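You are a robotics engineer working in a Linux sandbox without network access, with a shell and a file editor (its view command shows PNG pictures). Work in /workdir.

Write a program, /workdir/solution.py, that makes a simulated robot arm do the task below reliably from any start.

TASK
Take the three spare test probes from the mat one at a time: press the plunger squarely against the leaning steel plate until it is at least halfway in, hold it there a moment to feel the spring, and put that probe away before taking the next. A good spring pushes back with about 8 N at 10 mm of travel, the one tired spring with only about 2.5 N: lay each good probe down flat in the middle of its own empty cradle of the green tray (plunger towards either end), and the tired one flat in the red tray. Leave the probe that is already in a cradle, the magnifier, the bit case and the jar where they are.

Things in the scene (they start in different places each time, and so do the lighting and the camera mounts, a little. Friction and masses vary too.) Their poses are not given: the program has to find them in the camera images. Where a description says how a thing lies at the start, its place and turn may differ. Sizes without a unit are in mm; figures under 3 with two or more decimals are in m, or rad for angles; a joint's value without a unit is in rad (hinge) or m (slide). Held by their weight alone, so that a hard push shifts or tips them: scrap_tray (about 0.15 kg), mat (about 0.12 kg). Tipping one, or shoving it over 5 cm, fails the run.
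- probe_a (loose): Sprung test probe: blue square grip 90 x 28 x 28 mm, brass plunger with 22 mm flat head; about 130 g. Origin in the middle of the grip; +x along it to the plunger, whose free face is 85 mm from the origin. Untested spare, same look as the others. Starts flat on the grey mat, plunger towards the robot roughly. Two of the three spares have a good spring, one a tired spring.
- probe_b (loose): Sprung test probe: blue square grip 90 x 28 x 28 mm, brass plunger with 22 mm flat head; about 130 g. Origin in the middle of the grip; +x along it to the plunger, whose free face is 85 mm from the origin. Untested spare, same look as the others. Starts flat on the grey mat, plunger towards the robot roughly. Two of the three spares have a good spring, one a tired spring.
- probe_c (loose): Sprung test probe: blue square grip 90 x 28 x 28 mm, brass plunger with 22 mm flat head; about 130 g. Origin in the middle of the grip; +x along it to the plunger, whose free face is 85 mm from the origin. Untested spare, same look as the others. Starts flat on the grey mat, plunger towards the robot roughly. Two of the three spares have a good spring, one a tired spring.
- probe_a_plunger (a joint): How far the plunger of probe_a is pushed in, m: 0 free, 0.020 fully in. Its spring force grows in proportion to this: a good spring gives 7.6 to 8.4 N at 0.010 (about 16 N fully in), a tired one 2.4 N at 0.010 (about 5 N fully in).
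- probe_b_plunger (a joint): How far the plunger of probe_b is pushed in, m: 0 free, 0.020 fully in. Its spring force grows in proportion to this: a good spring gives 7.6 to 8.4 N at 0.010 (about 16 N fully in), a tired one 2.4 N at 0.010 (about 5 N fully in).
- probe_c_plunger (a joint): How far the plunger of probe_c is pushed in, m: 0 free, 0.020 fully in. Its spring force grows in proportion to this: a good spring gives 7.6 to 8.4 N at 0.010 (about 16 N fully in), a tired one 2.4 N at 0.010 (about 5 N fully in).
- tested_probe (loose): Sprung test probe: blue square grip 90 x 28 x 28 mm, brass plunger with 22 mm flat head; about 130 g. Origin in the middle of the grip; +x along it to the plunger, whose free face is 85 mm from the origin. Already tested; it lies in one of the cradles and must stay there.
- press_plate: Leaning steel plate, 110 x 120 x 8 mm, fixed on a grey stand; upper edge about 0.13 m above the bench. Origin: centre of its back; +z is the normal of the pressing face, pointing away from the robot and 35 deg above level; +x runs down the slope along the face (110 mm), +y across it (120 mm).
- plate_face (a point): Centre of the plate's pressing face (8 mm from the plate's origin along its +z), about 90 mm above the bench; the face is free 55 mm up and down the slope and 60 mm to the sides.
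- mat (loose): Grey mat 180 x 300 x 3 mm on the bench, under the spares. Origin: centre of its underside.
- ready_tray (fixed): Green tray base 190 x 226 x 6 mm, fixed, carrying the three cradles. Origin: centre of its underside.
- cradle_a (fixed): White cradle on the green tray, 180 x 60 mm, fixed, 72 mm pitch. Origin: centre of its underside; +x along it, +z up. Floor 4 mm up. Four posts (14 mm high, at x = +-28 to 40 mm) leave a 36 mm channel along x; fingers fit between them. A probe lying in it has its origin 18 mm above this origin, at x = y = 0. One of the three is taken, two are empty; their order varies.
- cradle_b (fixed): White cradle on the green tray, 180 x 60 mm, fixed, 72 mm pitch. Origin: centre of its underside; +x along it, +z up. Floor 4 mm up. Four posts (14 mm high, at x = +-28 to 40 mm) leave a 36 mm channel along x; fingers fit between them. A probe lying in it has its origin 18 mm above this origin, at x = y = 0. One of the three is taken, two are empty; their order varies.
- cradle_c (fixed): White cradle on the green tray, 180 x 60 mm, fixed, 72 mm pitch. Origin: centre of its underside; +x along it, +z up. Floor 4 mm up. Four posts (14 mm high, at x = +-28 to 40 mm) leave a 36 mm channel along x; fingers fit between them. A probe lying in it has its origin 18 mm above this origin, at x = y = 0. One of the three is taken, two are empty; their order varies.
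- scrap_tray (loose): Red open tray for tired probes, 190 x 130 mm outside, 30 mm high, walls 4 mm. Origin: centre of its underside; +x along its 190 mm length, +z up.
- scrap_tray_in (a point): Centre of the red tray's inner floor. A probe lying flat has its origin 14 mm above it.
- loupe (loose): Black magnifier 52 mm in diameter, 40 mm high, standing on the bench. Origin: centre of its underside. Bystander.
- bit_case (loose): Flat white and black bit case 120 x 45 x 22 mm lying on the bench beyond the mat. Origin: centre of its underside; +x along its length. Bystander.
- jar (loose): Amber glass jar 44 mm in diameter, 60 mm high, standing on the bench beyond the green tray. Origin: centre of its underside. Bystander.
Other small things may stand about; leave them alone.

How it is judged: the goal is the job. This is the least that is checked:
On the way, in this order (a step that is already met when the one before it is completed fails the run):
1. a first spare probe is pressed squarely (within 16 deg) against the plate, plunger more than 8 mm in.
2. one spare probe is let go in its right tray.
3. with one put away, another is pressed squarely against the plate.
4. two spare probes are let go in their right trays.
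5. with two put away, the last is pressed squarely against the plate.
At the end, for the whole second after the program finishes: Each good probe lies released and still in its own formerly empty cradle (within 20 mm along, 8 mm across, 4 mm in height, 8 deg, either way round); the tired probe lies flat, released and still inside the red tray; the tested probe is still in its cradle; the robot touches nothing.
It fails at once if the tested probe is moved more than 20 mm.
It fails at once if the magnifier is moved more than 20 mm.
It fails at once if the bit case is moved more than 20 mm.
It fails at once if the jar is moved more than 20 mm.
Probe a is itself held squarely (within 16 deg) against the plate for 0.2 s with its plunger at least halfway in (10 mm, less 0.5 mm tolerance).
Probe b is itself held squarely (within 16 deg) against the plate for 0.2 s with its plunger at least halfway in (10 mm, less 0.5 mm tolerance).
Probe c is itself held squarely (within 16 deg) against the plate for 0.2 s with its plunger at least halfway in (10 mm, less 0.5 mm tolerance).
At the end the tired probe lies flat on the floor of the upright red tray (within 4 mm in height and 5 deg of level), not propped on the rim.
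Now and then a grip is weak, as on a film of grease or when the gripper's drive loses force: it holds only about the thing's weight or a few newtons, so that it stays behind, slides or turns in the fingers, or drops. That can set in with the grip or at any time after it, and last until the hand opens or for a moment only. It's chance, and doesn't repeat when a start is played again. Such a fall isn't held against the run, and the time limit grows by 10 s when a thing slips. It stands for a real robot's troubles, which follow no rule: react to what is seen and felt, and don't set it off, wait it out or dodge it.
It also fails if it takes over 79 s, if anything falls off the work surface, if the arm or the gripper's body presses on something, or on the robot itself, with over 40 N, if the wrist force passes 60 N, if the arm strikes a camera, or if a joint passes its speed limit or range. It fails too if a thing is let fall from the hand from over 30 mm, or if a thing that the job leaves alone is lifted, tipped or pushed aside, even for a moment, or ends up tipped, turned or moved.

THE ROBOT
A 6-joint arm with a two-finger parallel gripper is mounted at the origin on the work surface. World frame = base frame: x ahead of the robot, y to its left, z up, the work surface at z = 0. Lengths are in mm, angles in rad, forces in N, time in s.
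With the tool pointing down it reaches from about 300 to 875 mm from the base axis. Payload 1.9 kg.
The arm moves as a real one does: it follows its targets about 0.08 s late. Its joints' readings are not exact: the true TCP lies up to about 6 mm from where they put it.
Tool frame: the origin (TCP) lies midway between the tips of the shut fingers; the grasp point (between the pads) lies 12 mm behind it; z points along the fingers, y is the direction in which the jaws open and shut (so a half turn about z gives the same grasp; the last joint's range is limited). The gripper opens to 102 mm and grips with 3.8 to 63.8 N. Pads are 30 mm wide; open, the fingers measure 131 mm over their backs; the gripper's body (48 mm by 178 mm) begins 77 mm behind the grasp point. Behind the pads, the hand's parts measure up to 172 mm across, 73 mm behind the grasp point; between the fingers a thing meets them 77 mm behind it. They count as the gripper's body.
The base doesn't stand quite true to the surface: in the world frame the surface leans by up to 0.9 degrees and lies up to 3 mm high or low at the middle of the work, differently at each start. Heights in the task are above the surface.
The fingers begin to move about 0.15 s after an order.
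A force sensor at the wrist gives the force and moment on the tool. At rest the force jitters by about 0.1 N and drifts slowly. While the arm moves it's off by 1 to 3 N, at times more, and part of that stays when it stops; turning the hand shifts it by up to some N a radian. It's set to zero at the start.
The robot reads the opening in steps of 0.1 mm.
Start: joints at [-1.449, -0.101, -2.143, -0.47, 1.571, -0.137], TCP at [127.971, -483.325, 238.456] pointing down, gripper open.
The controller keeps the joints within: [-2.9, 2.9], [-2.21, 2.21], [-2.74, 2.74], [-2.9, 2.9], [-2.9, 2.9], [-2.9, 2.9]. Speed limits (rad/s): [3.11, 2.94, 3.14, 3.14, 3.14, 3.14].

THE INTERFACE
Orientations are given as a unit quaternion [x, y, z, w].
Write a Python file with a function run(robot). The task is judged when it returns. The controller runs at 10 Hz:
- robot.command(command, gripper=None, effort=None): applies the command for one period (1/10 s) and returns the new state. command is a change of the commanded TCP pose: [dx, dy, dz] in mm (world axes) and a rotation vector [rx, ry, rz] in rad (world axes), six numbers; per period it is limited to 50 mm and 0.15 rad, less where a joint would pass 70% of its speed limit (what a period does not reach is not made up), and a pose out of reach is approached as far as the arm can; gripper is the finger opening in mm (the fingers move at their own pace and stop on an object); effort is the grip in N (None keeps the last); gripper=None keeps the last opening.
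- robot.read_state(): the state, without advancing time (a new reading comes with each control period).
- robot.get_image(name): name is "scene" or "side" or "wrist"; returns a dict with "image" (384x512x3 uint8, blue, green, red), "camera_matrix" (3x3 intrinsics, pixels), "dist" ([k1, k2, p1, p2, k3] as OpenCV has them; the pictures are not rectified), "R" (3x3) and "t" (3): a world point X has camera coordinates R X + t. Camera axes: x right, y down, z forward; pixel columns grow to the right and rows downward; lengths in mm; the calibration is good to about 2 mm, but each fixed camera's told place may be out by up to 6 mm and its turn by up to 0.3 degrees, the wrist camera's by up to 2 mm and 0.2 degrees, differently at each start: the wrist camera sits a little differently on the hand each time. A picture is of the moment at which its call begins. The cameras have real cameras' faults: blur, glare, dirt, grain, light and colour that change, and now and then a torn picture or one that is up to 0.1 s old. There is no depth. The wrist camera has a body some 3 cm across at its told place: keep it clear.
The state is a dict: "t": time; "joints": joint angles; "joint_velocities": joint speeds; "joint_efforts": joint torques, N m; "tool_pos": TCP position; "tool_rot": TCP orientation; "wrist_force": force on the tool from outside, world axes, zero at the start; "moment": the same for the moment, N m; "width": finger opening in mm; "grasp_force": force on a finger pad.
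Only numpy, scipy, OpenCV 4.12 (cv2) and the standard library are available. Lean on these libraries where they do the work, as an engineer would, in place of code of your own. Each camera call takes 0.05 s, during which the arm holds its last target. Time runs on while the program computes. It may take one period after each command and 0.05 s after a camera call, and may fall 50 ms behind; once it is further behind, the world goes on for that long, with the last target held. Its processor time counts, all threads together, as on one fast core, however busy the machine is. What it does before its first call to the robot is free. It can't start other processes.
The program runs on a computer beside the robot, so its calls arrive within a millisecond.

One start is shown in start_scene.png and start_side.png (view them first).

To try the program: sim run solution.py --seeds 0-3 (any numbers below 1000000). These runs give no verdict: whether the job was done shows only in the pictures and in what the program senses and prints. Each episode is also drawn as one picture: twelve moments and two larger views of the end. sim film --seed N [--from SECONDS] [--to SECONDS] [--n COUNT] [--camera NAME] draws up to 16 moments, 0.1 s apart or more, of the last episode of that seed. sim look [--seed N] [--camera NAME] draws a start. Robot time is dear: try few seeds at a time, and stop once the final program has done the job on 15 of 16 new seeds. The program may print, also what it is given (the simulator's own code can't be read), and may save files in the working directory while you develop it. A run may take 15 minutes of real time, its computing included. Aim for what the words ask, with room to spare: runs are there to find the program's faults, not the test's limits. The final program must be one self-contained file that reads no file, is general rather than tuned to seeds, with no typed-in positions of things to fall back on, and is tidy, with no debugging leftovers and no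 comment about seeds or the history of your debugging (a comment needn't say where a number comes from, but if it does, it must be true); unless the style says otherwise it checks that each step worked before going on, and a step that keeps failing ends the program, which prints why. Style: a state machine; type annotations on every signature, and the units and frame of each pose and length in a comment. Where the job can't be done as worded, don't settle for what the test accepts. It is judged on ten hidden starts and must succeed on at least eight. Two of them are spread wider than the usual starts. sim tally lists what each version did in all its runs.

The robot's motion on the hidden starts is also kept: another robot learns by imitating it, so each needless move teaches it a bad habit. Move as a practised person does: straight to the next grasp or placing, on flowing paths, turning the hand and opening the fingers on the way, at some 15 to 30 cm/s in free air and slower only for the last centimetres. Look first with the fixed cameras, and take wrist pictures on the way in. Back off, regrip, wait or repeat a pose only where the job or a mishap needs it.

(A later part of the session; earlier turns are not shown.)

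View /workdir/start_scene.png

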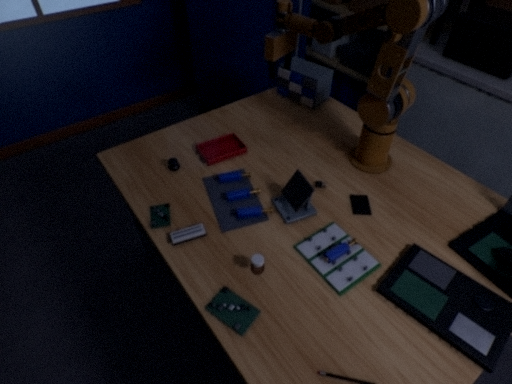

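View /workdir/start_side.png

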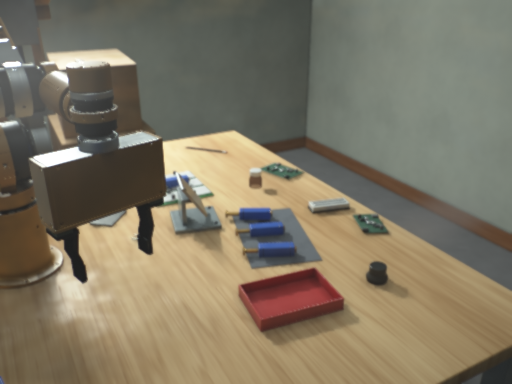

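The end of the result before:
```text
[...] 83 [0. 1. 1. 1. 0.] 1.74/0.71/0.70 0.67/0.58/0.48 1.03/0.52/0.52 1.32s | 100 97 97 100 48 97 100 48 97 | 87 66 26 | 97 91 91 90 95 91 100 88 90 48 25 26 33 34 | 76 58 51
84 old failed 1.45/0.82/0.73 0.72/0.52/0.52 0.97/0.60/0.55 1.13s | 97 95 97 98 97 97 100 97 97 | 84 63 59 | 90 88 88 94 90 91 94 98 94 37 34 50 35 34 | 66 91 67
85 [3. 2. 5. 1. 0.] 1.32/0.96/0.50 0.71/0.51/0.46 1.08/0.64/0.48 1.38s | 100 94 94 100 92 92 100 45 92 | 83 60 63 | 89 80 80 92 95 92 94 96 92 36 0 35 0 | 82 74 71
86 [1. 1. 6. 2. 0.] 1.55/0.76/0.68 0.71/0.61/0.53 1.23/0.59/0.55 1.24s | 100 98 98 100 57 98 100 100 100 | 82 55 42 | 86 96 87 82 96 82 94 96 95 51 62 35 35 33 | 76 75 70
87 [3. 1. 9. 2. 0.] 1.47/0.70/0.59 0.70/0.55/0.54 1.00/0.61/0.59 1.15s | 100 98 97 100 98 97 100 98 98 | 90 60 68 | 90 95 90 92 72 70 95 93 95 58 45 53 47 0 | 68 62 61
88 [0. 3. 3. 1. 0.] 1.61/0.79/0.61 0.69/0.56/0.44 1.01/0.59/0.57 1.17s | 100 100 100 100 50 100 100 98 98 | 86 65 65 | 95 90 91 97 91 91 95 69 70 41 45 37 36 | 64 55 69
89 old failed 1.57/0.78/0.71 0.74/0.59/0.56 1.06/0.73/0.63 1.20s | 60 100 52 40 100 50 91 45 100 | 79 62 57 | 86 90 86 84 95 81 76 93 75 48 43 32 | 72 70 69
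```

```bash
cd /workdir; export OMP_NUM_THREADS=1; cat > dev/ov.py <<'E'
import sys,pickle; sys.path.insert(0,'.');sys.path.insert(0,'dev')
import solution as S, v7 as O, numpy as np,cv2
np.set_printoptions(precision=2,suppress=True,linewidth=190)
class R:
    def __init__(s,d): s.d=d;s.i=0
    def read_state(s): return s.d['state']
    def get_image(s,n): s.i+=1;return s.d[n][s.i%len(s.d[n])]
ims=[]
for k in map(int,sys.argv[1:]):
    d=pickle.load(open(f'data/g{k}.pkl','rb'));j=S.Job(R(d));j.survey();o=O.Job(R(d))
    try:o.survey()
    except O.Failure: o=j
    print(k)
    for a in j.spares: print('  ',a.thing.pose,min((b.thing.pose for b in o.spares),key=lambda p:np.linalg.norm(p-a.thing.pose)))
    for v in j.arm.fixed_views():
        im=cv2.resize(np.clip(np.sqrt(np.maximum(v.image,0))*190,0,255).astype('u1'),None,fx=3,fy=3)
        for jj,col in((o,(0,0,255)),(j,(0,255,0))):
          for s in jj.spares:
            t=s.thing;i,n=S.edge_samples(v,S.PROBE,t.pose)
            for q in (v.project(S.to_world(t.pose,S.PROBE.points[i]))*3+1).round().astype(int): im[q[1]:q[1]+2,q[0]:q[0]+2]=col
        c=(v.project(np.mean([s.thing.pose[:3] for s in j.spares],0))*3).astype(int)
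        im=im[c[1]-150:c[1]+150,c[0]-150:c[0]+150].copy();cv2.putText(im,str(k),(5,20),0,.6,(0,255,255),2);ims.append(im)
while len(ims)%6: ims.append(ims[0]*0)
cv2.imwrite('pics/t.png',np.vstack([np.hstack(ims[i:i+6]) for i in range(0,len(ims),6)]))
E
python3 dev/ov.py 24 35 55 57 74 76 64 67 19 54 70 47
```

View /workdir/pics/t.png

```text
24
   [609.43 -16.49  15.56   0.01  -0.  ] [609.31 -16.55  15.58   0.02  -0.  ]
   [ 622.52 -140.06   16.37   -0.28   -0.  ] [ 621.16 -141.96   16.72   -0.43    0.  ]
   [ 577.29 -222.88   16.77    0.01    0.  ] [ 577.08 -222.68   16.73   -0.03    0.  ]
35
   [622.94 -45.93  21.44  -0.07  -0.  ] [622.91 -45.97  21.47  -0.07  -0.  ]
   [613.7   39.76  17.43  -0.13   0.  ] [613.73  39.85  17.46  -0.13   0.  ]
   [ 609.37 -155.27   17.22    0.09    0.  ] [ 617.42 -165.61    6.14    0.07   -0.  ]
55
   [661.6  -98.92  12.35   0.39  -0.  ] [651.37 -92.37  13.32   0.39  -0.  ]
   [617.55 102.26  14.19   0.06  -0.  ] [610.66 106.51  13.72   0.06  -0.  ]
   [641.35  12.    14.52   0.32  -0.  ] [632.57  17.87  13.78   0.32  -0.  ]
57
   [633.23  26.82  17.52   0.12  -0.  ] [632.84  28.63  17.58   0.29  -0.  ]
   [ 624.5  -156.91   19.68    0.19   -0.  ] [ 621.3  -157.02   21.02    0.21   -0.  ]
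   [619.44 -95.4   16.6    0.2   -0.  ] [617.67 -96.5   17.03   0.21  -0.  ]
74
   [615.87  62.56  16.75  -0.09   0.  ] [615.8   62.48  16.78  -0.09  -0.  ]
   [638.86 -64.59  16.19   0.61  -0.  ] [638.86 -64.61  16.19   0.61  -0.  ]
   [ 647.39 -144.49   14.31    0.39    0.  ] [ 663.61 -159.65    2.62    0.38   -0.  ]
76
   [ 647.29 -174.12   18.17    0.14   -0.  ] [ 654.07 -178.62   17.19    0.17   -0.  ]
   [642.18 -88.15  19.52  -0.39  -0.  ] [648.07 -92.44  19.41  -0.32  -0.  ]
   [690.9  -25.24  14.49  -0.15   0.  ] [690.05 -26.37  14.05  -0.16   0.  ]
64
   [668.08  57.69   9.59  -0.38   0.  ] [669.01  58.22   9.35  -0.3   -0.  ]
   [673.75 -42.86  12.35   0.03  -0.  ] [673.42 -43.39  12.5   -0.    -0.  ]
   [ 635.5  -127.9    11.16    0.22    0.  ] [ 636.81 -128.72   13.96    0.21    0.  ]
67
   [637.03 -50.14  16.74   0.34  -0.  ] [641.09 -53.58  14.9    0.36  -0.  ]
   [ 601.84 -174.8    15.32    0.17    0.  ] [ 605.02 -177.74   16.57    0.17    0.  ]
   [ 646.56 -236.36   16.18    0.38   -0.  ] [ 650.63 -240.27   16.82    0.45   -0.  ]
19
   [589.34  19.41  12.78  -0.02  -0.  ] [583.15  23.91  11.78  -0.02  -0.  ]
   [598.24 -96.19  12.84   0.33  -0.  ] [590.78 -91.69  13.64   0.32   0.  ]
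   [ 619.4  -193.76   15.23    0.31   -0.  ] [ 615.37 -191.     12.61    0.31   -0.  ]
54
   [ 645.22 -191.12    9.96   -0.03   -0.  ] [ 645.18 -191.13    9.98   -0.03   -0.  ]
   [676.01   8.69  13.89   0.31  -0.  ] [675.95   8.7   13.88   0.31  -0.  ]
   [653.41 -86.78  12.29  -0.1   -0.  ] [653.45 -86.73  12.29  -0.1   -0.  ]
70
   [687.36  52.59  19.04   0.12  -0.  ] [687.36  52.59  19.04   0.12  -0.  ]
   [ 641.13 -123.96    1.78   -0.37    0.  ] [ 641.13 -123.96    1.78   -0.37    0.  ]
   [631.39 -28.9   17.08  -0.05  -0.  ] [631.39 -28.9   17.08  -0.05  -0.  ]
47
   [ 590.83 -170.64   17.39    0.05    0.  ] [ 590.   -172.24   17.48    0.06    0.  ]
   [642.51 -49.97  17.29   0.29  -0.  ] [643.45 -49.5   17.21   0.29  -0.  ]
   [605.64  39.1   17.85  -0.04  -0.  ] [606.12  39.92  17.74  -0.04  -0.  ]
```

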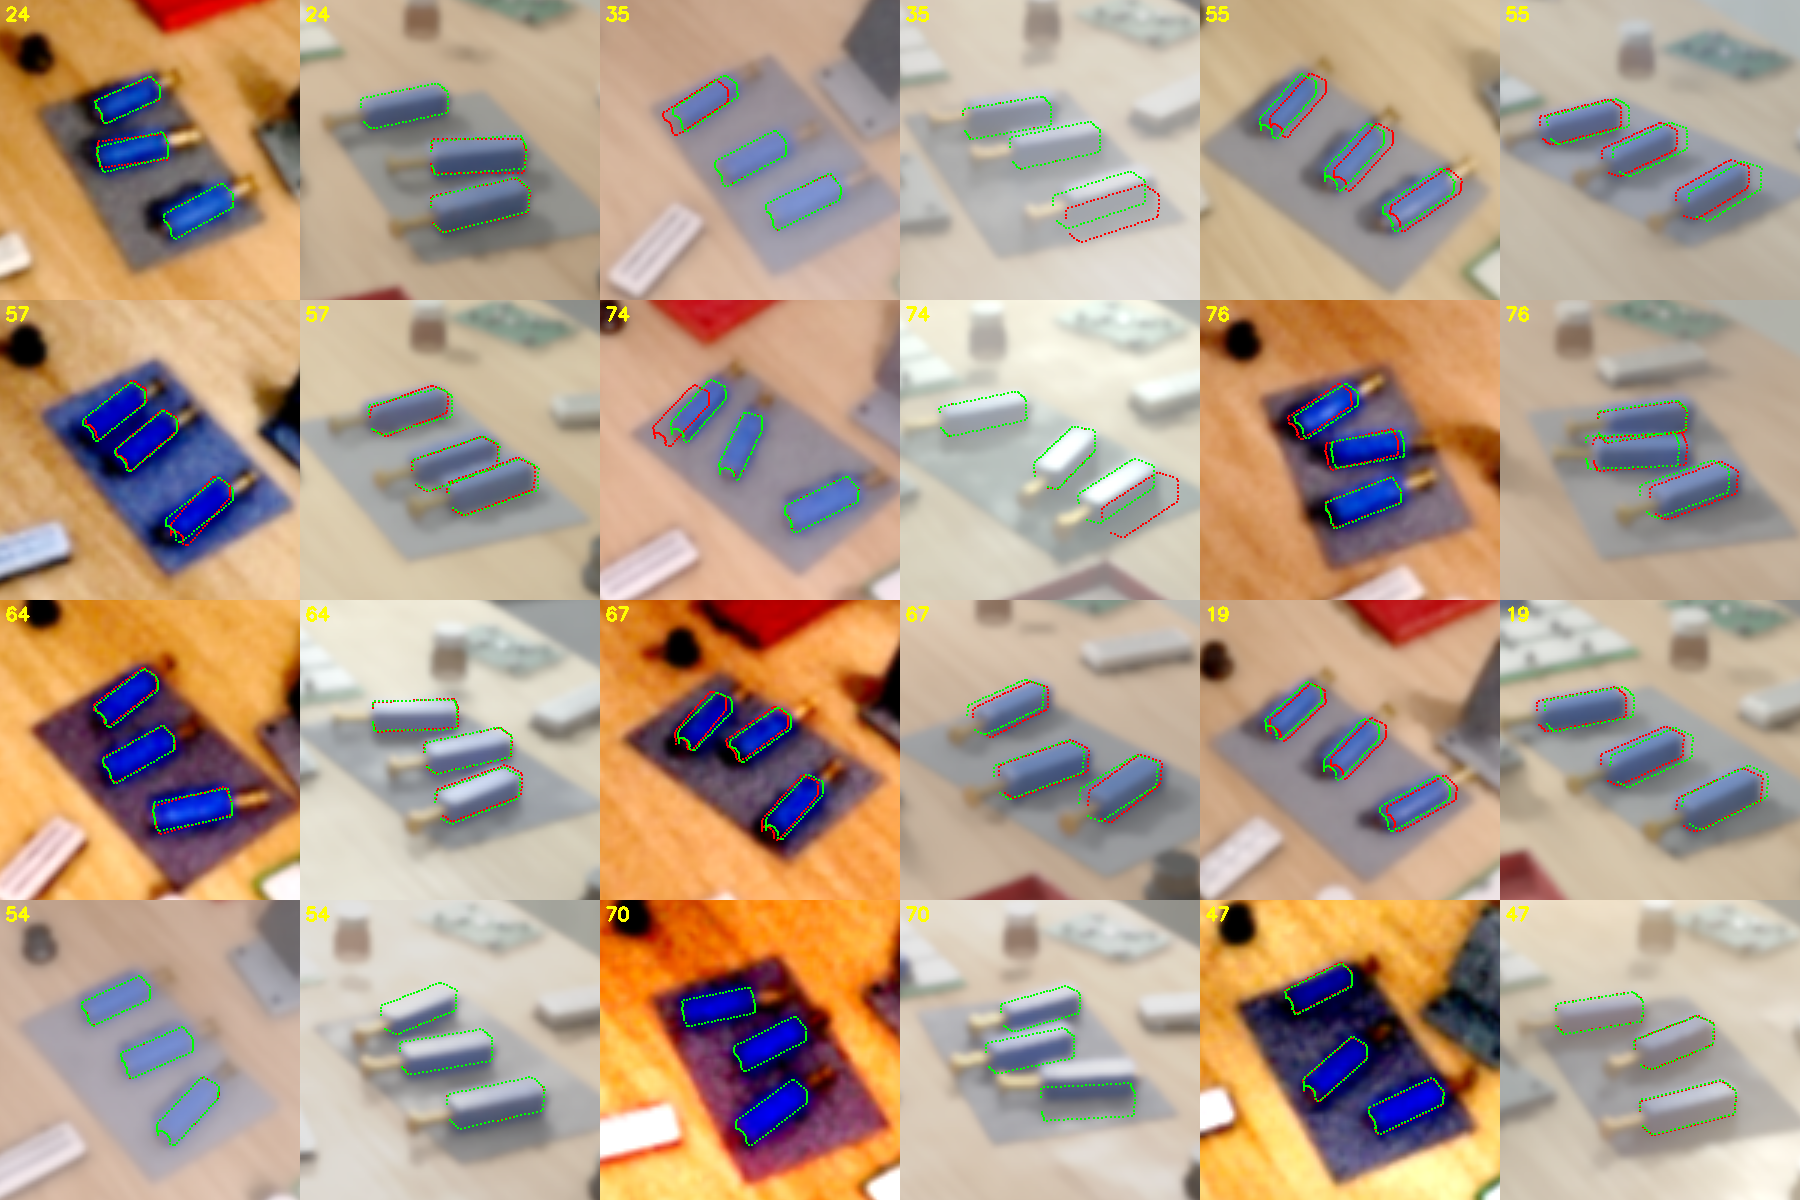

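```bash
cd /workdir; export OMP_NUM_THREADS=1; PYTHONPATH=dev python3 - <<'E'
from ed import Ed
e=Ed()
e.between("def settle(","def blue_patches(",'''def settle(views: Sequence[View], shape: Shape, candidates: Sequence[Pose], count: int = 1) -> list[Thing]:
    """Fit a shape at each rough pose; returns up to count separate fits, the best borne out first."""
    fits = []
    for pose in candidates:
        # Each view is fitted on its own, since either may be too dark or too glaring to be of use.
        trials = [fit_edges(view, Thing(shape, pose, spread(10, 3, 0.1))) for view in views]
        shares = [share for _, share in trials]
        usable = [thing for thing, share in trials if share > max(0.75 * AGREEMENT, 0.7 * max(shares))]
        if usable:
            infos = [np.linalg.inv(thing.spread) for thing in usable]
            fused = np.linalg.inv(sum(infos))
            mean = fused @ sum(info @ thing.pose for info, thing in zip(infos, usable))
            fused += spread(5, 3, 0.03)     # the arm's readings are off as well
            fits.append((sum(shares), Thing(shape, mean, fused)))
    found: list[Thing] = []
    for _, thing in sorted(fits, key=lambda fit: -fit[0]):
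        if all(np.linalg.norm(thing.pose[:2] - other.pose[:2]) > 30 for other in found):
            found.append(thing)
    return found[:count]


''')
e.between("def taken_cradle(","def edge_directions(",'''def taken_cradle(views: Sequence[View], tray: Pose) -> int:
    """Index of the cradle that looks bluest, in the first view and any other that shows all three."""
    spots = to_world(tray, np.array([[[x, y, 30] for x in range(-30, 31, 6)] for y in CRADLE_Y]))
    blueness = np.zeros(len(CRADLE_Y))
    for view in views:
        if view is views[0] or view.shows(spots.reshape(-1, 3)).all():
            colours = view.sample(view.image, view.project(spots))
            blueness += (colours @ BLUE / (colours.sum(-1) + 0.25)).mean(1)
    return int(blueness.argmax())


''')
e.rep('''def match_outline(views: Sequence[View], shape: Shape, cells: Array, yaws: Array) -> list[Pose]:
    """Rough poses where the shape's outline runs best along edges, of all cells (world xy, mm) and yaws."""''',
'''def match_outline(views: Sequence[View], shape: Shape, cells: Array, yaws: Array, count: int) -> list[Pose]:
    """The poses, of all cells (world xy, mm) and yaws, where the shape's outline runs best along edges."""''')
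e.between("    poses, dbg = [], []","def free_cells(",'''    poses = []
    for _ in range(count):
        row, cell = np.unravel_index(scores.argmax(), scores.shape)
        poses.append(make_pose(cells[cell], yaws[row]))
        scores[:, np.linalg.norm(cells - cells[cell], axis=1) < 40] = -1
    return poses


''')
e.rep("""    return settle(views, SCRAP, match_outline(views, SCRAP, cells[near], np.radians(np.arange(-90, 90, 7.5))))
""","""    yaws = np.radians(np.arange(-90, 90, 7.5))
    return settle(views, SCRAP, match_outline(views, SCRAP, cells[near], yaws, 1))
""")
e.rep("""    poses = match_outline(views[:1], READY_AFAR, free_cells(others), FACING_AWAY)
""",'''    """Use the first view only, and several places: one cradle further along matches nearly as well."""
    poses = match_outline(views[:1], READY_AFAR, free_cells(others), FACING_AWAY, 4)
''')
e.rep("free_cells(others), FACING_AWAY)[:1])","free_cells(others), FACING_AWAY, 1))")
e.rep("error = np.mean([spare","error = np.median([spare")
e.rep("""            if not ready or not scrap:
""","""            if not ready or not scrap:
""")
e.save()
E
sim run dev/grab.py --seeds 500-547 > /dev/null; python3 dev/ts2.py > data/ts2.txt; grep -c . data/ts2.txt; grep "do not" data/ts2.txt; tail -48 data/ts2.txt
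```

View /workdir/pics/t.png

```text
138
90 [3. 2. 4. 8. 0.]  1.17s | 77 100 | 80 60 61 32 | 85 90 83 93 76 93 31 80 67 26 | 75 70
91 [10.  1.  4.  6.  0.]  1.12s | 84 100 | 83 34 61 25 | 97 100 98 100 95 96 40 32 52 66 | 83 73
92 [1. 2. 2. 4. 0.]  1.02s | 100 98 | 80 31 19 32 | 94 95 94 88 97 85 44 16 23 0 | 69 55
93 [2. 1. 2. 4. 0.]  0.87s | 100 100 | 82 60 34 62 | 91 91 93 95 92 95 32 67 44 27 | 69 40
94 [4. 1. 8. 8. 0.]  0.95s | 100 98 | 81 65 23 45 | 92 91 92 93 93 91 20 22 31 29 | 82 53
95 [3. 3. 3. 4. 0.]  1.11s | 94 100 | 84 63 25 36 | 97 80 95 98 88 88 36 46 38 27 | 60 63
96 [2. 2. 3. 8. 0.]  0.88s | 100 97 | 83 61 64 45 | 91 91 90 88 84 70 | 67 77
97 [2. 1. 3. 2. 0.]  0.96s | 98 98 | 82 56 27 62 | 90 88 92 90 97 98 43 47 55 32 | 76 74
98 [2. 3. 2. 7. 0.]  1.10s | 97 100 | 86 64 33 64 | 86 96 85 93 88 93 54 38 48 15 | 65 79
99 [2. 1. 4. 2. 0.]  0.88s | 100 98 | 83 62 35 60 | 88 81 94 100 97 100 30 43 25 24 | 72 90
100 [3. 4. 4. 8. 0.]  1.01s | 98 100 | 86 61 63 33 | 89 50 91 50 95 87 | 73 53
101 [2. 3. 4. 6. 0.]  0.88s | 92 97 | 82 60 34 62 | 97 80 92 96 87 87 53 32 23 32 | 83 68
102 [4. 1. 1. 1. 0.]  0.90s | 100 97 | 84 63 62 44 | 89 86 98 95 97 100 30 41 | 72 0
103 [2. 1. 2. 4. 0.]  1.03s | 92 94 | 80 59 54 36 | 97 96 94 98 97 98 36 32 30 34 | 66 69
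104 old failed  0.87s | 100 97 | 88 62 60 18 | 87 95 92 90 95 95 44 38 | 74 64
105 [2. 1. 5. 5. 0.]  1.21s | 100 100 | 88 37 62 35 | 90 79 90 75 94 65 29 33 67 29 | 62 51
106 [4. 2. 2. 2. 0.]  1.22s | 100 100 | 83 62 62 33 | 95 95 95 95 94 96 | 67 50
107 [3. 2. 2. 3. 0.]  1.27s | 100 98 | 80 57 62 43 | 95 100 90 98 94 100 45 26 42 24 | 75 58
108 [2. 1. 6. 4. 0.]  1.28s | 94 97 | 83 24 27 66 | 98 100 97 98 94 100 33 32 33 38 | 79 71
109 [ 2.  2.  3. 12.  0.]  1.28s | 94 100 | 88 17 35 65 | 75 90 88 88 90 93 40 36 44 30 | 71 71
110 [7. 3. 2. 5. 0.]  1.38s | 100 100 | 83 60 61 30 | 93 93 94 91 95 91 47 27 31 54 | 74 71
111 old failed  0.94s | 64 97 | 83 64 66 35 | 79 96 75 96 87 91 41 41 27 44 | 53 80
112 [2. 2. 3. 2. 0.]  1.22s | 100 100 | 88 65 64 37 | 95 98 95 95 95 95 50 34 43 24 | 77 65
113 [ 7.  2.  3. 16.  0.]  1.06s | 91 98 | 87 64 66 37 | 91 63 87 90 90 96 51 35 | 54 72
114 [2. 1. 4. 1. 0.]  0.86s | 100 100 | 87 63 62 31 | 83 96 91 95 92 91 | 63 60
115 [1. 1. 2. 5. 0.]  1.28s | 98 100 | 84 60 31 63 | 95 90 89 95 84 93 36 72 38 0 | 71 63
116 [ 4.  2.  2. 14.  0.]  1.29s | 97 100 | 90 64 65 39 | 97 75 94 59 97 91 67 47 43 0 | 68 77
117 [ 15.   1. 162.   9.   0.]  1.30s | 84 100 | 80 60 59 38 | 74 72 70 93 77 58 52 44 37 28 | 61 62
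118 [1. 1. 1. 1. 0.]  1.33s | 92 94 | 85 61 64 35 | 91 95 94 96 95 96 56 48 48 36 | 72 79
119 [  4.   1. 167.  11.   0.]  1.33s | 74 100 | 82 59 63 34 | 78 85 85 93 83 62 42 23 44 44 | 68 60
120 [6. 1. 4. 4. 0.]  1.30s | 100 100 | 86 62 63 36 | 78 98 83 77 87 98 43 82 35 0 | 78 65
121 [1. 1. 2. 2. 0.]  1.28s | 100 100 | 82 33 27 26 | 87 98 92 96 94 98 26 29 26 0 | 71 72
122 [2. 3. 3. 2. 0.]  1.24s | 100 98 | 82 61 61 30 | 92 91 86 83 92 88 | 73 59
123 [ 5.  5.  2. 11.  0.]  1.16s | 78 100 | 81 25 27 30 | 86 91 78 100 77 62 52 32 30 74 | 51 82
124 old failed  0.95s | 97 97 | 85 36 63 25 | 92 96 92 93 92 64 | 75 70
125 old failed  0.86s | 54 98 | 85 63 63 85 | 84 93 87 88 90 98 38 33 | 64 70
126 [2. 1. 3. 1. 0.]  0.92s | 100 98 | 86 63 63 27 | 91 95 92 87 94 88 45 35 | 78 59
127 [1. 1. 2. 1. 0.]  0.95s | 97 100 | 85 61 62 35 | 90 95 89 98 92 93 24 29 | 76 76
128 old failed  0.91s | 75 100 | 78 53 62 32 | 80 95 88 93 94 95 46 45 40 64 | 58 73
129 [ 0.  3.  7. 16.  0.]  0.92s | 84 100 | 88 66 19 67 | 72 96 90 98 82 75 36 29 64 53 | 61 74
130 [ 1. 71. 14.  3.  0.]  0.95s | 90 100 | 83 25 62 63 | 92 90 80 90 95 100 62 38 41 50 | 68 71
131 [1. 1. 3. 3. 0.]  1.10s | 88 100 | 83 34 28 60 | 88 95 90 91 84 96 37 34 46 38 | 69 77
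132 [3. 2. 8. 2. 0.]  0.87s | 100 100 | 86 61 64 34 | 92 85 91 88 91 90 42 0 47 0 | 55 74
133 [1. 1. 4. 1. 0.]  0.95s | 100 100 | 87 65 66 28 | 90 80 100 88 100 87 31 0 36 0 | 67 49
134 old failed  0.96s | 68 100 | 87 65 25 31 | 88 70 71 85 85 100 32 54 53 44 | 61 81
135 [4. 8. 5. 2. 0.]  0.98s | 95 97 | 84 66 70 85 | 81 100 78 93 94 95 48 45 56 22 | 60 59
136 [4. 1. 1. 1. 0.]  0.86s | 100 98 | 84 64 39 65 | 92 53 92 95 81 80 58 38 33 0 | 67 64
137 [2. 1. 3. 2. 0.]  0.98s | 100 98 | 82 34 32 58 | 95 98 90 98 94 98 66 32 38 31 | 71 78
```

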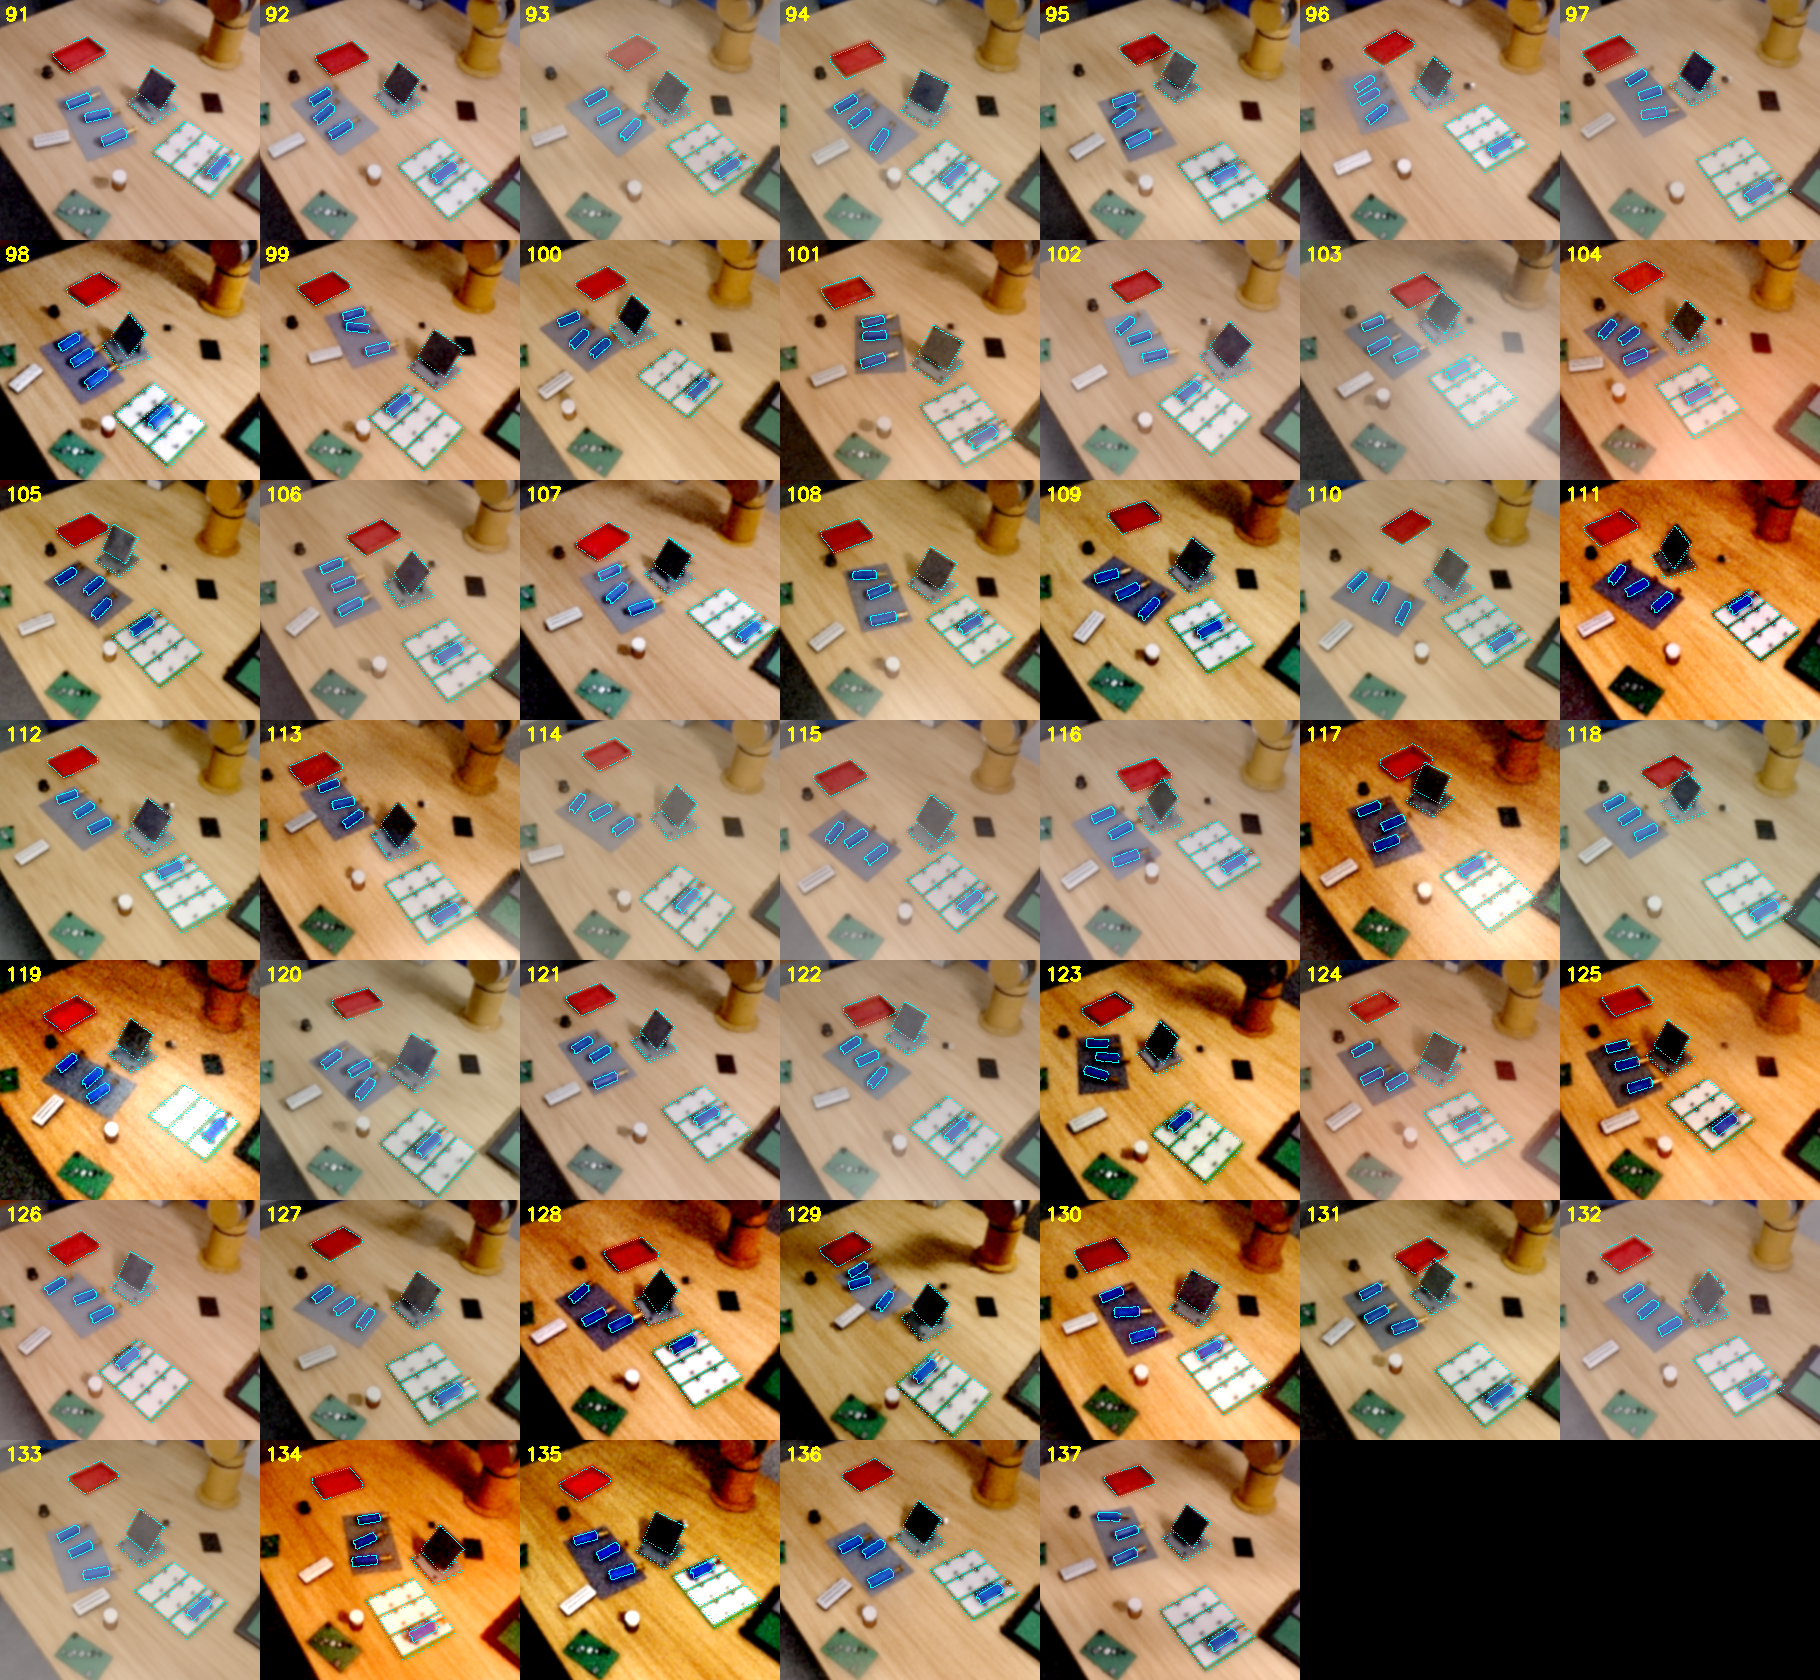

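```bash
cd /workdir; export OMP_NUM_THREADS=1; nproc; cat > dev/aug.py <<'E'
import sys,pickle,copy; sys.path.insert(0,'.')
import solution as S, numpy as np,cv2
np.set_printoptions(precision=0,suppress=True,linewidth=190)
class R:
    def __init__(s,d): s.d=d;s.i=0
    def read_state(s): return s.d['state']
    def get_image(s,n): s.i+=1;return s.d[n][s.i%len(s.d[n])]
ref=pickle.load(open('data/ref.pkl','rb'));bad=[];marg=[];n=0
for k in ref:
    d=pickle.load(open(f'data/g{k}.pkl','rb'));rng=np.random.default_rng(k);r=ref[k]
    v=S.Arm(R(d)).fixed_views();sp=S.to_world(r['ready'],np.array([[[x,y,30] for x in range(-30,31,6)] for y in S.CRADLE_Y]))
    b=0
    for w in v:
        if w is v[0] or w.shows(sp.reshape(-1,3)).all():
            c=w.sample(w.image,w.project(sp));b=b+(c@S.BLUE/(c.sum(-1)+.25)).mean(1)
    marg.append(np.diff(np.sort(b))[-1])
    p=np.percentile(d['scene'][0]['image'],85)
    if p<45: continue
    n+=1
    yy,xx=np.mgrid[:384,:512]
    for name in('scene','side'):
        g=rng.uniform(.8,1.2,3);cx,cy=rng.uniform(190,380),rng.uniform(130,310)
        glare=np.exp(-((xx-cx)**2+(yy-cy)**2)/2/rng.uniform(30,90)**2)[...,None]*rng.uniform(0,1.)*np.array([.6,.75,1])
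        lev=rng.uniform(10,30) if name=='scene' else 110;p=np.percentile(d[name][0]['image'],85)
        for s in d[name]:
            im=s['image']/p*g
            if name=='scene': im=(im+glare-.15)*lev+rng.normal(0,2,im.shape)
            else: im=(im+.7*glare)*lev
            s['image']=np.clip(im.round(),0,255).astype('u1')
    j=S.Job(R(d));f=lambda a,b:np.linalg.norm((a.pose-b)*[1,1,1,100,0])
    try:
        j.survey();j.scrap.pose[3]=r['scrap'][3]+S.wrap(j.scrap.pose[3]-r['scrap'][3],np.pi)
        df=np.array([f(j.plate,r['plate']),f(j.ready,r['ready']),f(j.scrap,r['scrap']),max(min(f(a.thing,b) for b in r['probes']) for a in j.spares),99*(j.taken!=r['taken'])])
    except S.Failure as e: df=np.array([999]);print(k,e)
    if df.max()>15:
        print(k,df);im=np.hstack([np.clip(np.sqrt(np.maximum(w.image,0))*170,0,255).astype('u1')[90:350,130:430] for w in j.arm.fixed_views()]).copy();cv2.putText(im,str(k),(5,20),0,.6,(0,255,255),2);bad.append(im)
print(n,'tested; cradle margins',np.sort(marg)[:6]*100)
while len(bad)%3 or not bad: bad.append(np.zeros((260,600,3),'u1'))
cv2.imwrite('pics/t.png',np.vstack([np.hstack(bad[i:i+3]) for i in range(0,len(bad),3)]))
E
python3 dev/aug.py
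```

View /workdir/pics/t.png

```text
1
34 [ 1.  0.  0. 16.  0.]
54 [ 4.  0.  0. 25.  0.]
120 [  1.   0.   1. 200.   0.]
87 tested; cradle margins [20. 20. 21. 24. 24. 26.]
```

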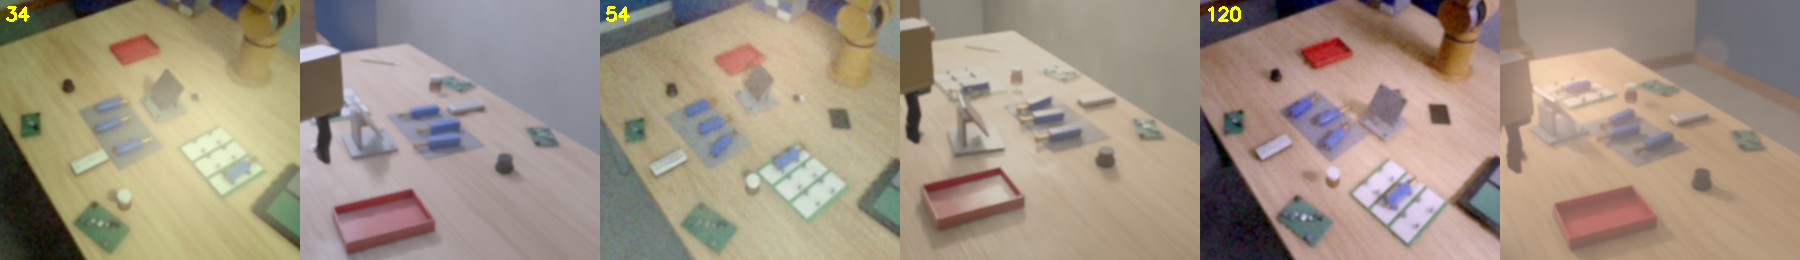

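```bash
cd /workdir; export OMP_NUM_THREADS=1; sed -e 's/^for k in ref:/fe=S.fit_edges\ndef f2(v,t):\n    f,s=fe(v,t)\n    if t.shape is S.PROBE: print("  ",t.pose[:2],f.pose[:3],round(s,2))\n    return f,s\nS.fit_edges=f2\nmp=S.match_pattern\ndef m2(*a):\n    r=mp(*a);print([(p[:2].tolist(),round(c,2)) for p,c in r]);return r\nS.match_pattern=m2\nfor k in (120,54):/' dev/aug.py > dev/aug1.py; python3 dev/aug1.py; python3 -c "
import pickle;r=pickle.load(open('data/ref.pkl','rb'));print(r[120]['probes'],r[54]['probes'])"
```

```text
[([378.0, -376.0], 0.32)]
[([398.0, -356.0], 0.11)]
[([654.0, -140.0], 0.26), ([610.0, 320.0], 0.23), ([598.0, -44.0], 0.18), ([638.0, 44.0], 0.18), ([282.0, 652.0], 0.09), ([830.0, -44.0], 0.07), ([870.0, -228.0], 0.06), ([858.0, 268.0], 0.06)]
   [ 654. -140.] [ 656. -146.   17.] 0.8
   [ 654. -140.] [ 656. -138.   18.] 0.98
   [598. -44.] [598. -49.  17.] 0.85
   [598. -44.] [600. -40.  19.] 0.98
   [638.  44.] [640.  41.  17.] 0.84
   [638.  44.] [638.  48.  19.] 0.74
   [282. 652.] [277. 650.  18.] 0.52
   [282. 652.] [282. 652.  17.] 0.0
   [830. -44.] [835. -45.  17.] 0.94
   [830. -44.] [829. -47.  16.] 0.81
120 [  1.   0.   1. 200.   0.]
[([338.0, -340.0], 0.14)]
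[([306.0, -360.0], 0.09)]
[([650.0, -184.0], 0.19), ([534.0, 184.0], 0.18), ([678.0, 12.0], 0.17), ([658.0, -76.0], 0.14), ([642.0, -116.0], 0.04), ([394.0, 636.0], 0.03), ([870.0, -228.0], 0.03), ([286.0, 652.0], 0.03)]
   [ 650. -184.] [ 650. -187.   17.] 0.9
   [ 650. -184.] [ 647. -189.    8.] 0.84
   [678.  12.] [680.  11.  17.] 0.88
   [678.  12.] [675.   8.  13.] 0.89
   [658. -76.] [656. -82.  18.] 0.83
   [658. -76.] [655. -82.   9.] 0.68
   [ 642. -116.] [647. -98.   2.] 0.87
   [ 642. -116.] [ 642. -115.   16.] 0.6
54 [ 4.  0.  0. 25.  0.]
2 tested; cradle margins [24. 49.]
[array([ 6.00730465e+02, -4.37004532e+01,  1.89938699e+01,  6.23935170e-02,
       -2.71666920e-08]), array([ 6.57615694e+02, -1.39855521e+02,  1.80174579e+01,  2.41968340e-01,
       -1.97849403e-07]), array([6.38589384e+02, 4.42755171e+01, 1.82840898e+01, 3.60145062e-01,
       8.04995688e-10])] [array([ 6.33659414e+02, -2.09695772e+02,  1.03043654e+01, -8.95752736e-02,
       -2.38614191e-07]), array([ 6.76436191e+02,  9.24207562e+00,  1.52052717e+01,  3.10606923e-01,
       -1.98770021e-08]), array([ 6.55127760e+02, -8.36493317e+01,  1.70452912e+01, -9.85414979e-02,
       -6.71837239e-08])]
```

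```bash
cd /workdir; export OMP_NUM_THREADS=1; PYTHONPATH=dev python3 - <<'E'
from ed import Ed
e=Ed()
e.rep("""Pose = np.ndarray
""","""Pose = np.ndarray
Match = tuple[Pose, float]      # a rough pose (world) and how well the picture matches it
""")
e.rep("count: int) -> list[tuple[Pose, float]]:","count: int) -> list[Match]:")
e.rep("candidates: Sequence[Pose], count","matches: Sequence[Match], count")
e.rep("for pose in candidates:","for pose, score in matches:")
e.rep("fits.append((sum(shares),","fits.append((score * sum(shares),")
e.rep("known: Sequence[Pose]) -> list[Pose]:\n    \"\"\"Rough poses of up to","known: Sequence[Pose]) -> list[Match]:\n    \"\"\"Rough poses of up to")
e.between("    poses = [moved(pose, height * UP) for pose, contrast","def fit_fallen(",'''    matches = [(moved(pose, height * UP), contrast) for pose, contrast in matches if contrast > 0.04]
    for other in known:
        gaps = [np.linalg.norm(pose[:2] - other[:2]) for pose, _ in matches]
        if gaps and min(gaps) < 30:
            matches.pop(int(np.argmin(gaps)))
    return matches[:count]


''')
e.rep("yaws: Array, count: int) -> list[Pose]:","yaws: Array, count: int) -> list[Match]:")
e.between("    poses = []\n    for _ in range(count):","def free_cells(",'''    matches = []
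    for _ in range(count):
        row, cell = np.unravel_index(scores.argmax(), scores.shape)
        matches.append((make_pose(cells[cell], yaws[row]), float(scores[row, cell])))
        scores[:, np.linalg.norm(cells - cells[cell], axis=1) < 40] = -1
    return matches


''')
e.rep("    poses = match_outline(views[:1]","    matches = match_outline(views[:1]")
e.rep("READY_AFAR, poses)]","READY_AFAR, matches)]")
e.rep("            over = within_yaw_range(make_pose((*patches[0][:2], HOVER","            patch, _ = patches[0]\n            over = within_yaw_range(make_pose((*patch[:2], HOVER")
e.rep("for patch in blue_patches([view], 2, known):","for patch, _ in blue_patches([view], 2, known):")
e.save()
E
cp data/ref.pkl data/ref0.pkl; python3 dev/ts2.py > data/ts2.txt;  grep "do not" data/ts2.txt; python3 - <<'E'
import pickle,numpy as np
a,b=[pickle.load(open(f'data/{n}.pkl','rb')) for n in('ref0','ref')]
f=lambda x,y:np.linalg.norm((x-y)*[1,1,1,100,0])
for k in a:
    d=[f(a[k][n],b[k][n]) for n in('plate','ready','scrap')]+[max(min(f(p,q) for q in a[k]['probes']) for p in b[k]['probes'])]
    if max(d)>1: print(k,np.round(d))
P=np.array([p for k in b for p in b[k]['probes']]);print(len(b),P.min(0).round(2),P.max(0).round(2))
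for n in('plate','ready','scrap'):
    P=np.array([b[k][n] for k in b]);print(n,P.min(0).round(2),P.max(0).round(2))
E
python3 dev/aug.py; awk 'length>110' solution.py
```

```text
54 [ 0.  0.  0. 24.]
125 [0. 9. 0. 0.]
135 [ 0. 10.  0.  0.]
138 [ 483.65 -309.19   13.17   -0.98   -0.  ] [7.1810e+02 1.3167e+02 2.2570e+01 6.2000e-01 0.0000e+00]
plate [ 3.7330e+02 -1.4864e+02 -1.8500e+00 -2.6000e-01 -0.0000e+00] [5.1682e+02 1.8225e+02 1.6400e+00 2.5000e-01 0.0000e+00]
ready [ 3.9489e+02  1.6803e+02 -1.7000e+00 -1.5000e-01 -0.0000e+00] [6.4796e+02 3.3448e+02 1.8500e+00 1.5000e-01 0.0000e+00]
scrap [ 3.0065e+02 -4.8541e+02 -2.9700e+00 -1.5000e-01 -0.0000e+00] [ 5.724e+02 -2.529e+02  2.040e+00  1.500e-01  0.000e+00]
87 tested; cradle margins [20. 20. 21. 24. 24. 26.]
```

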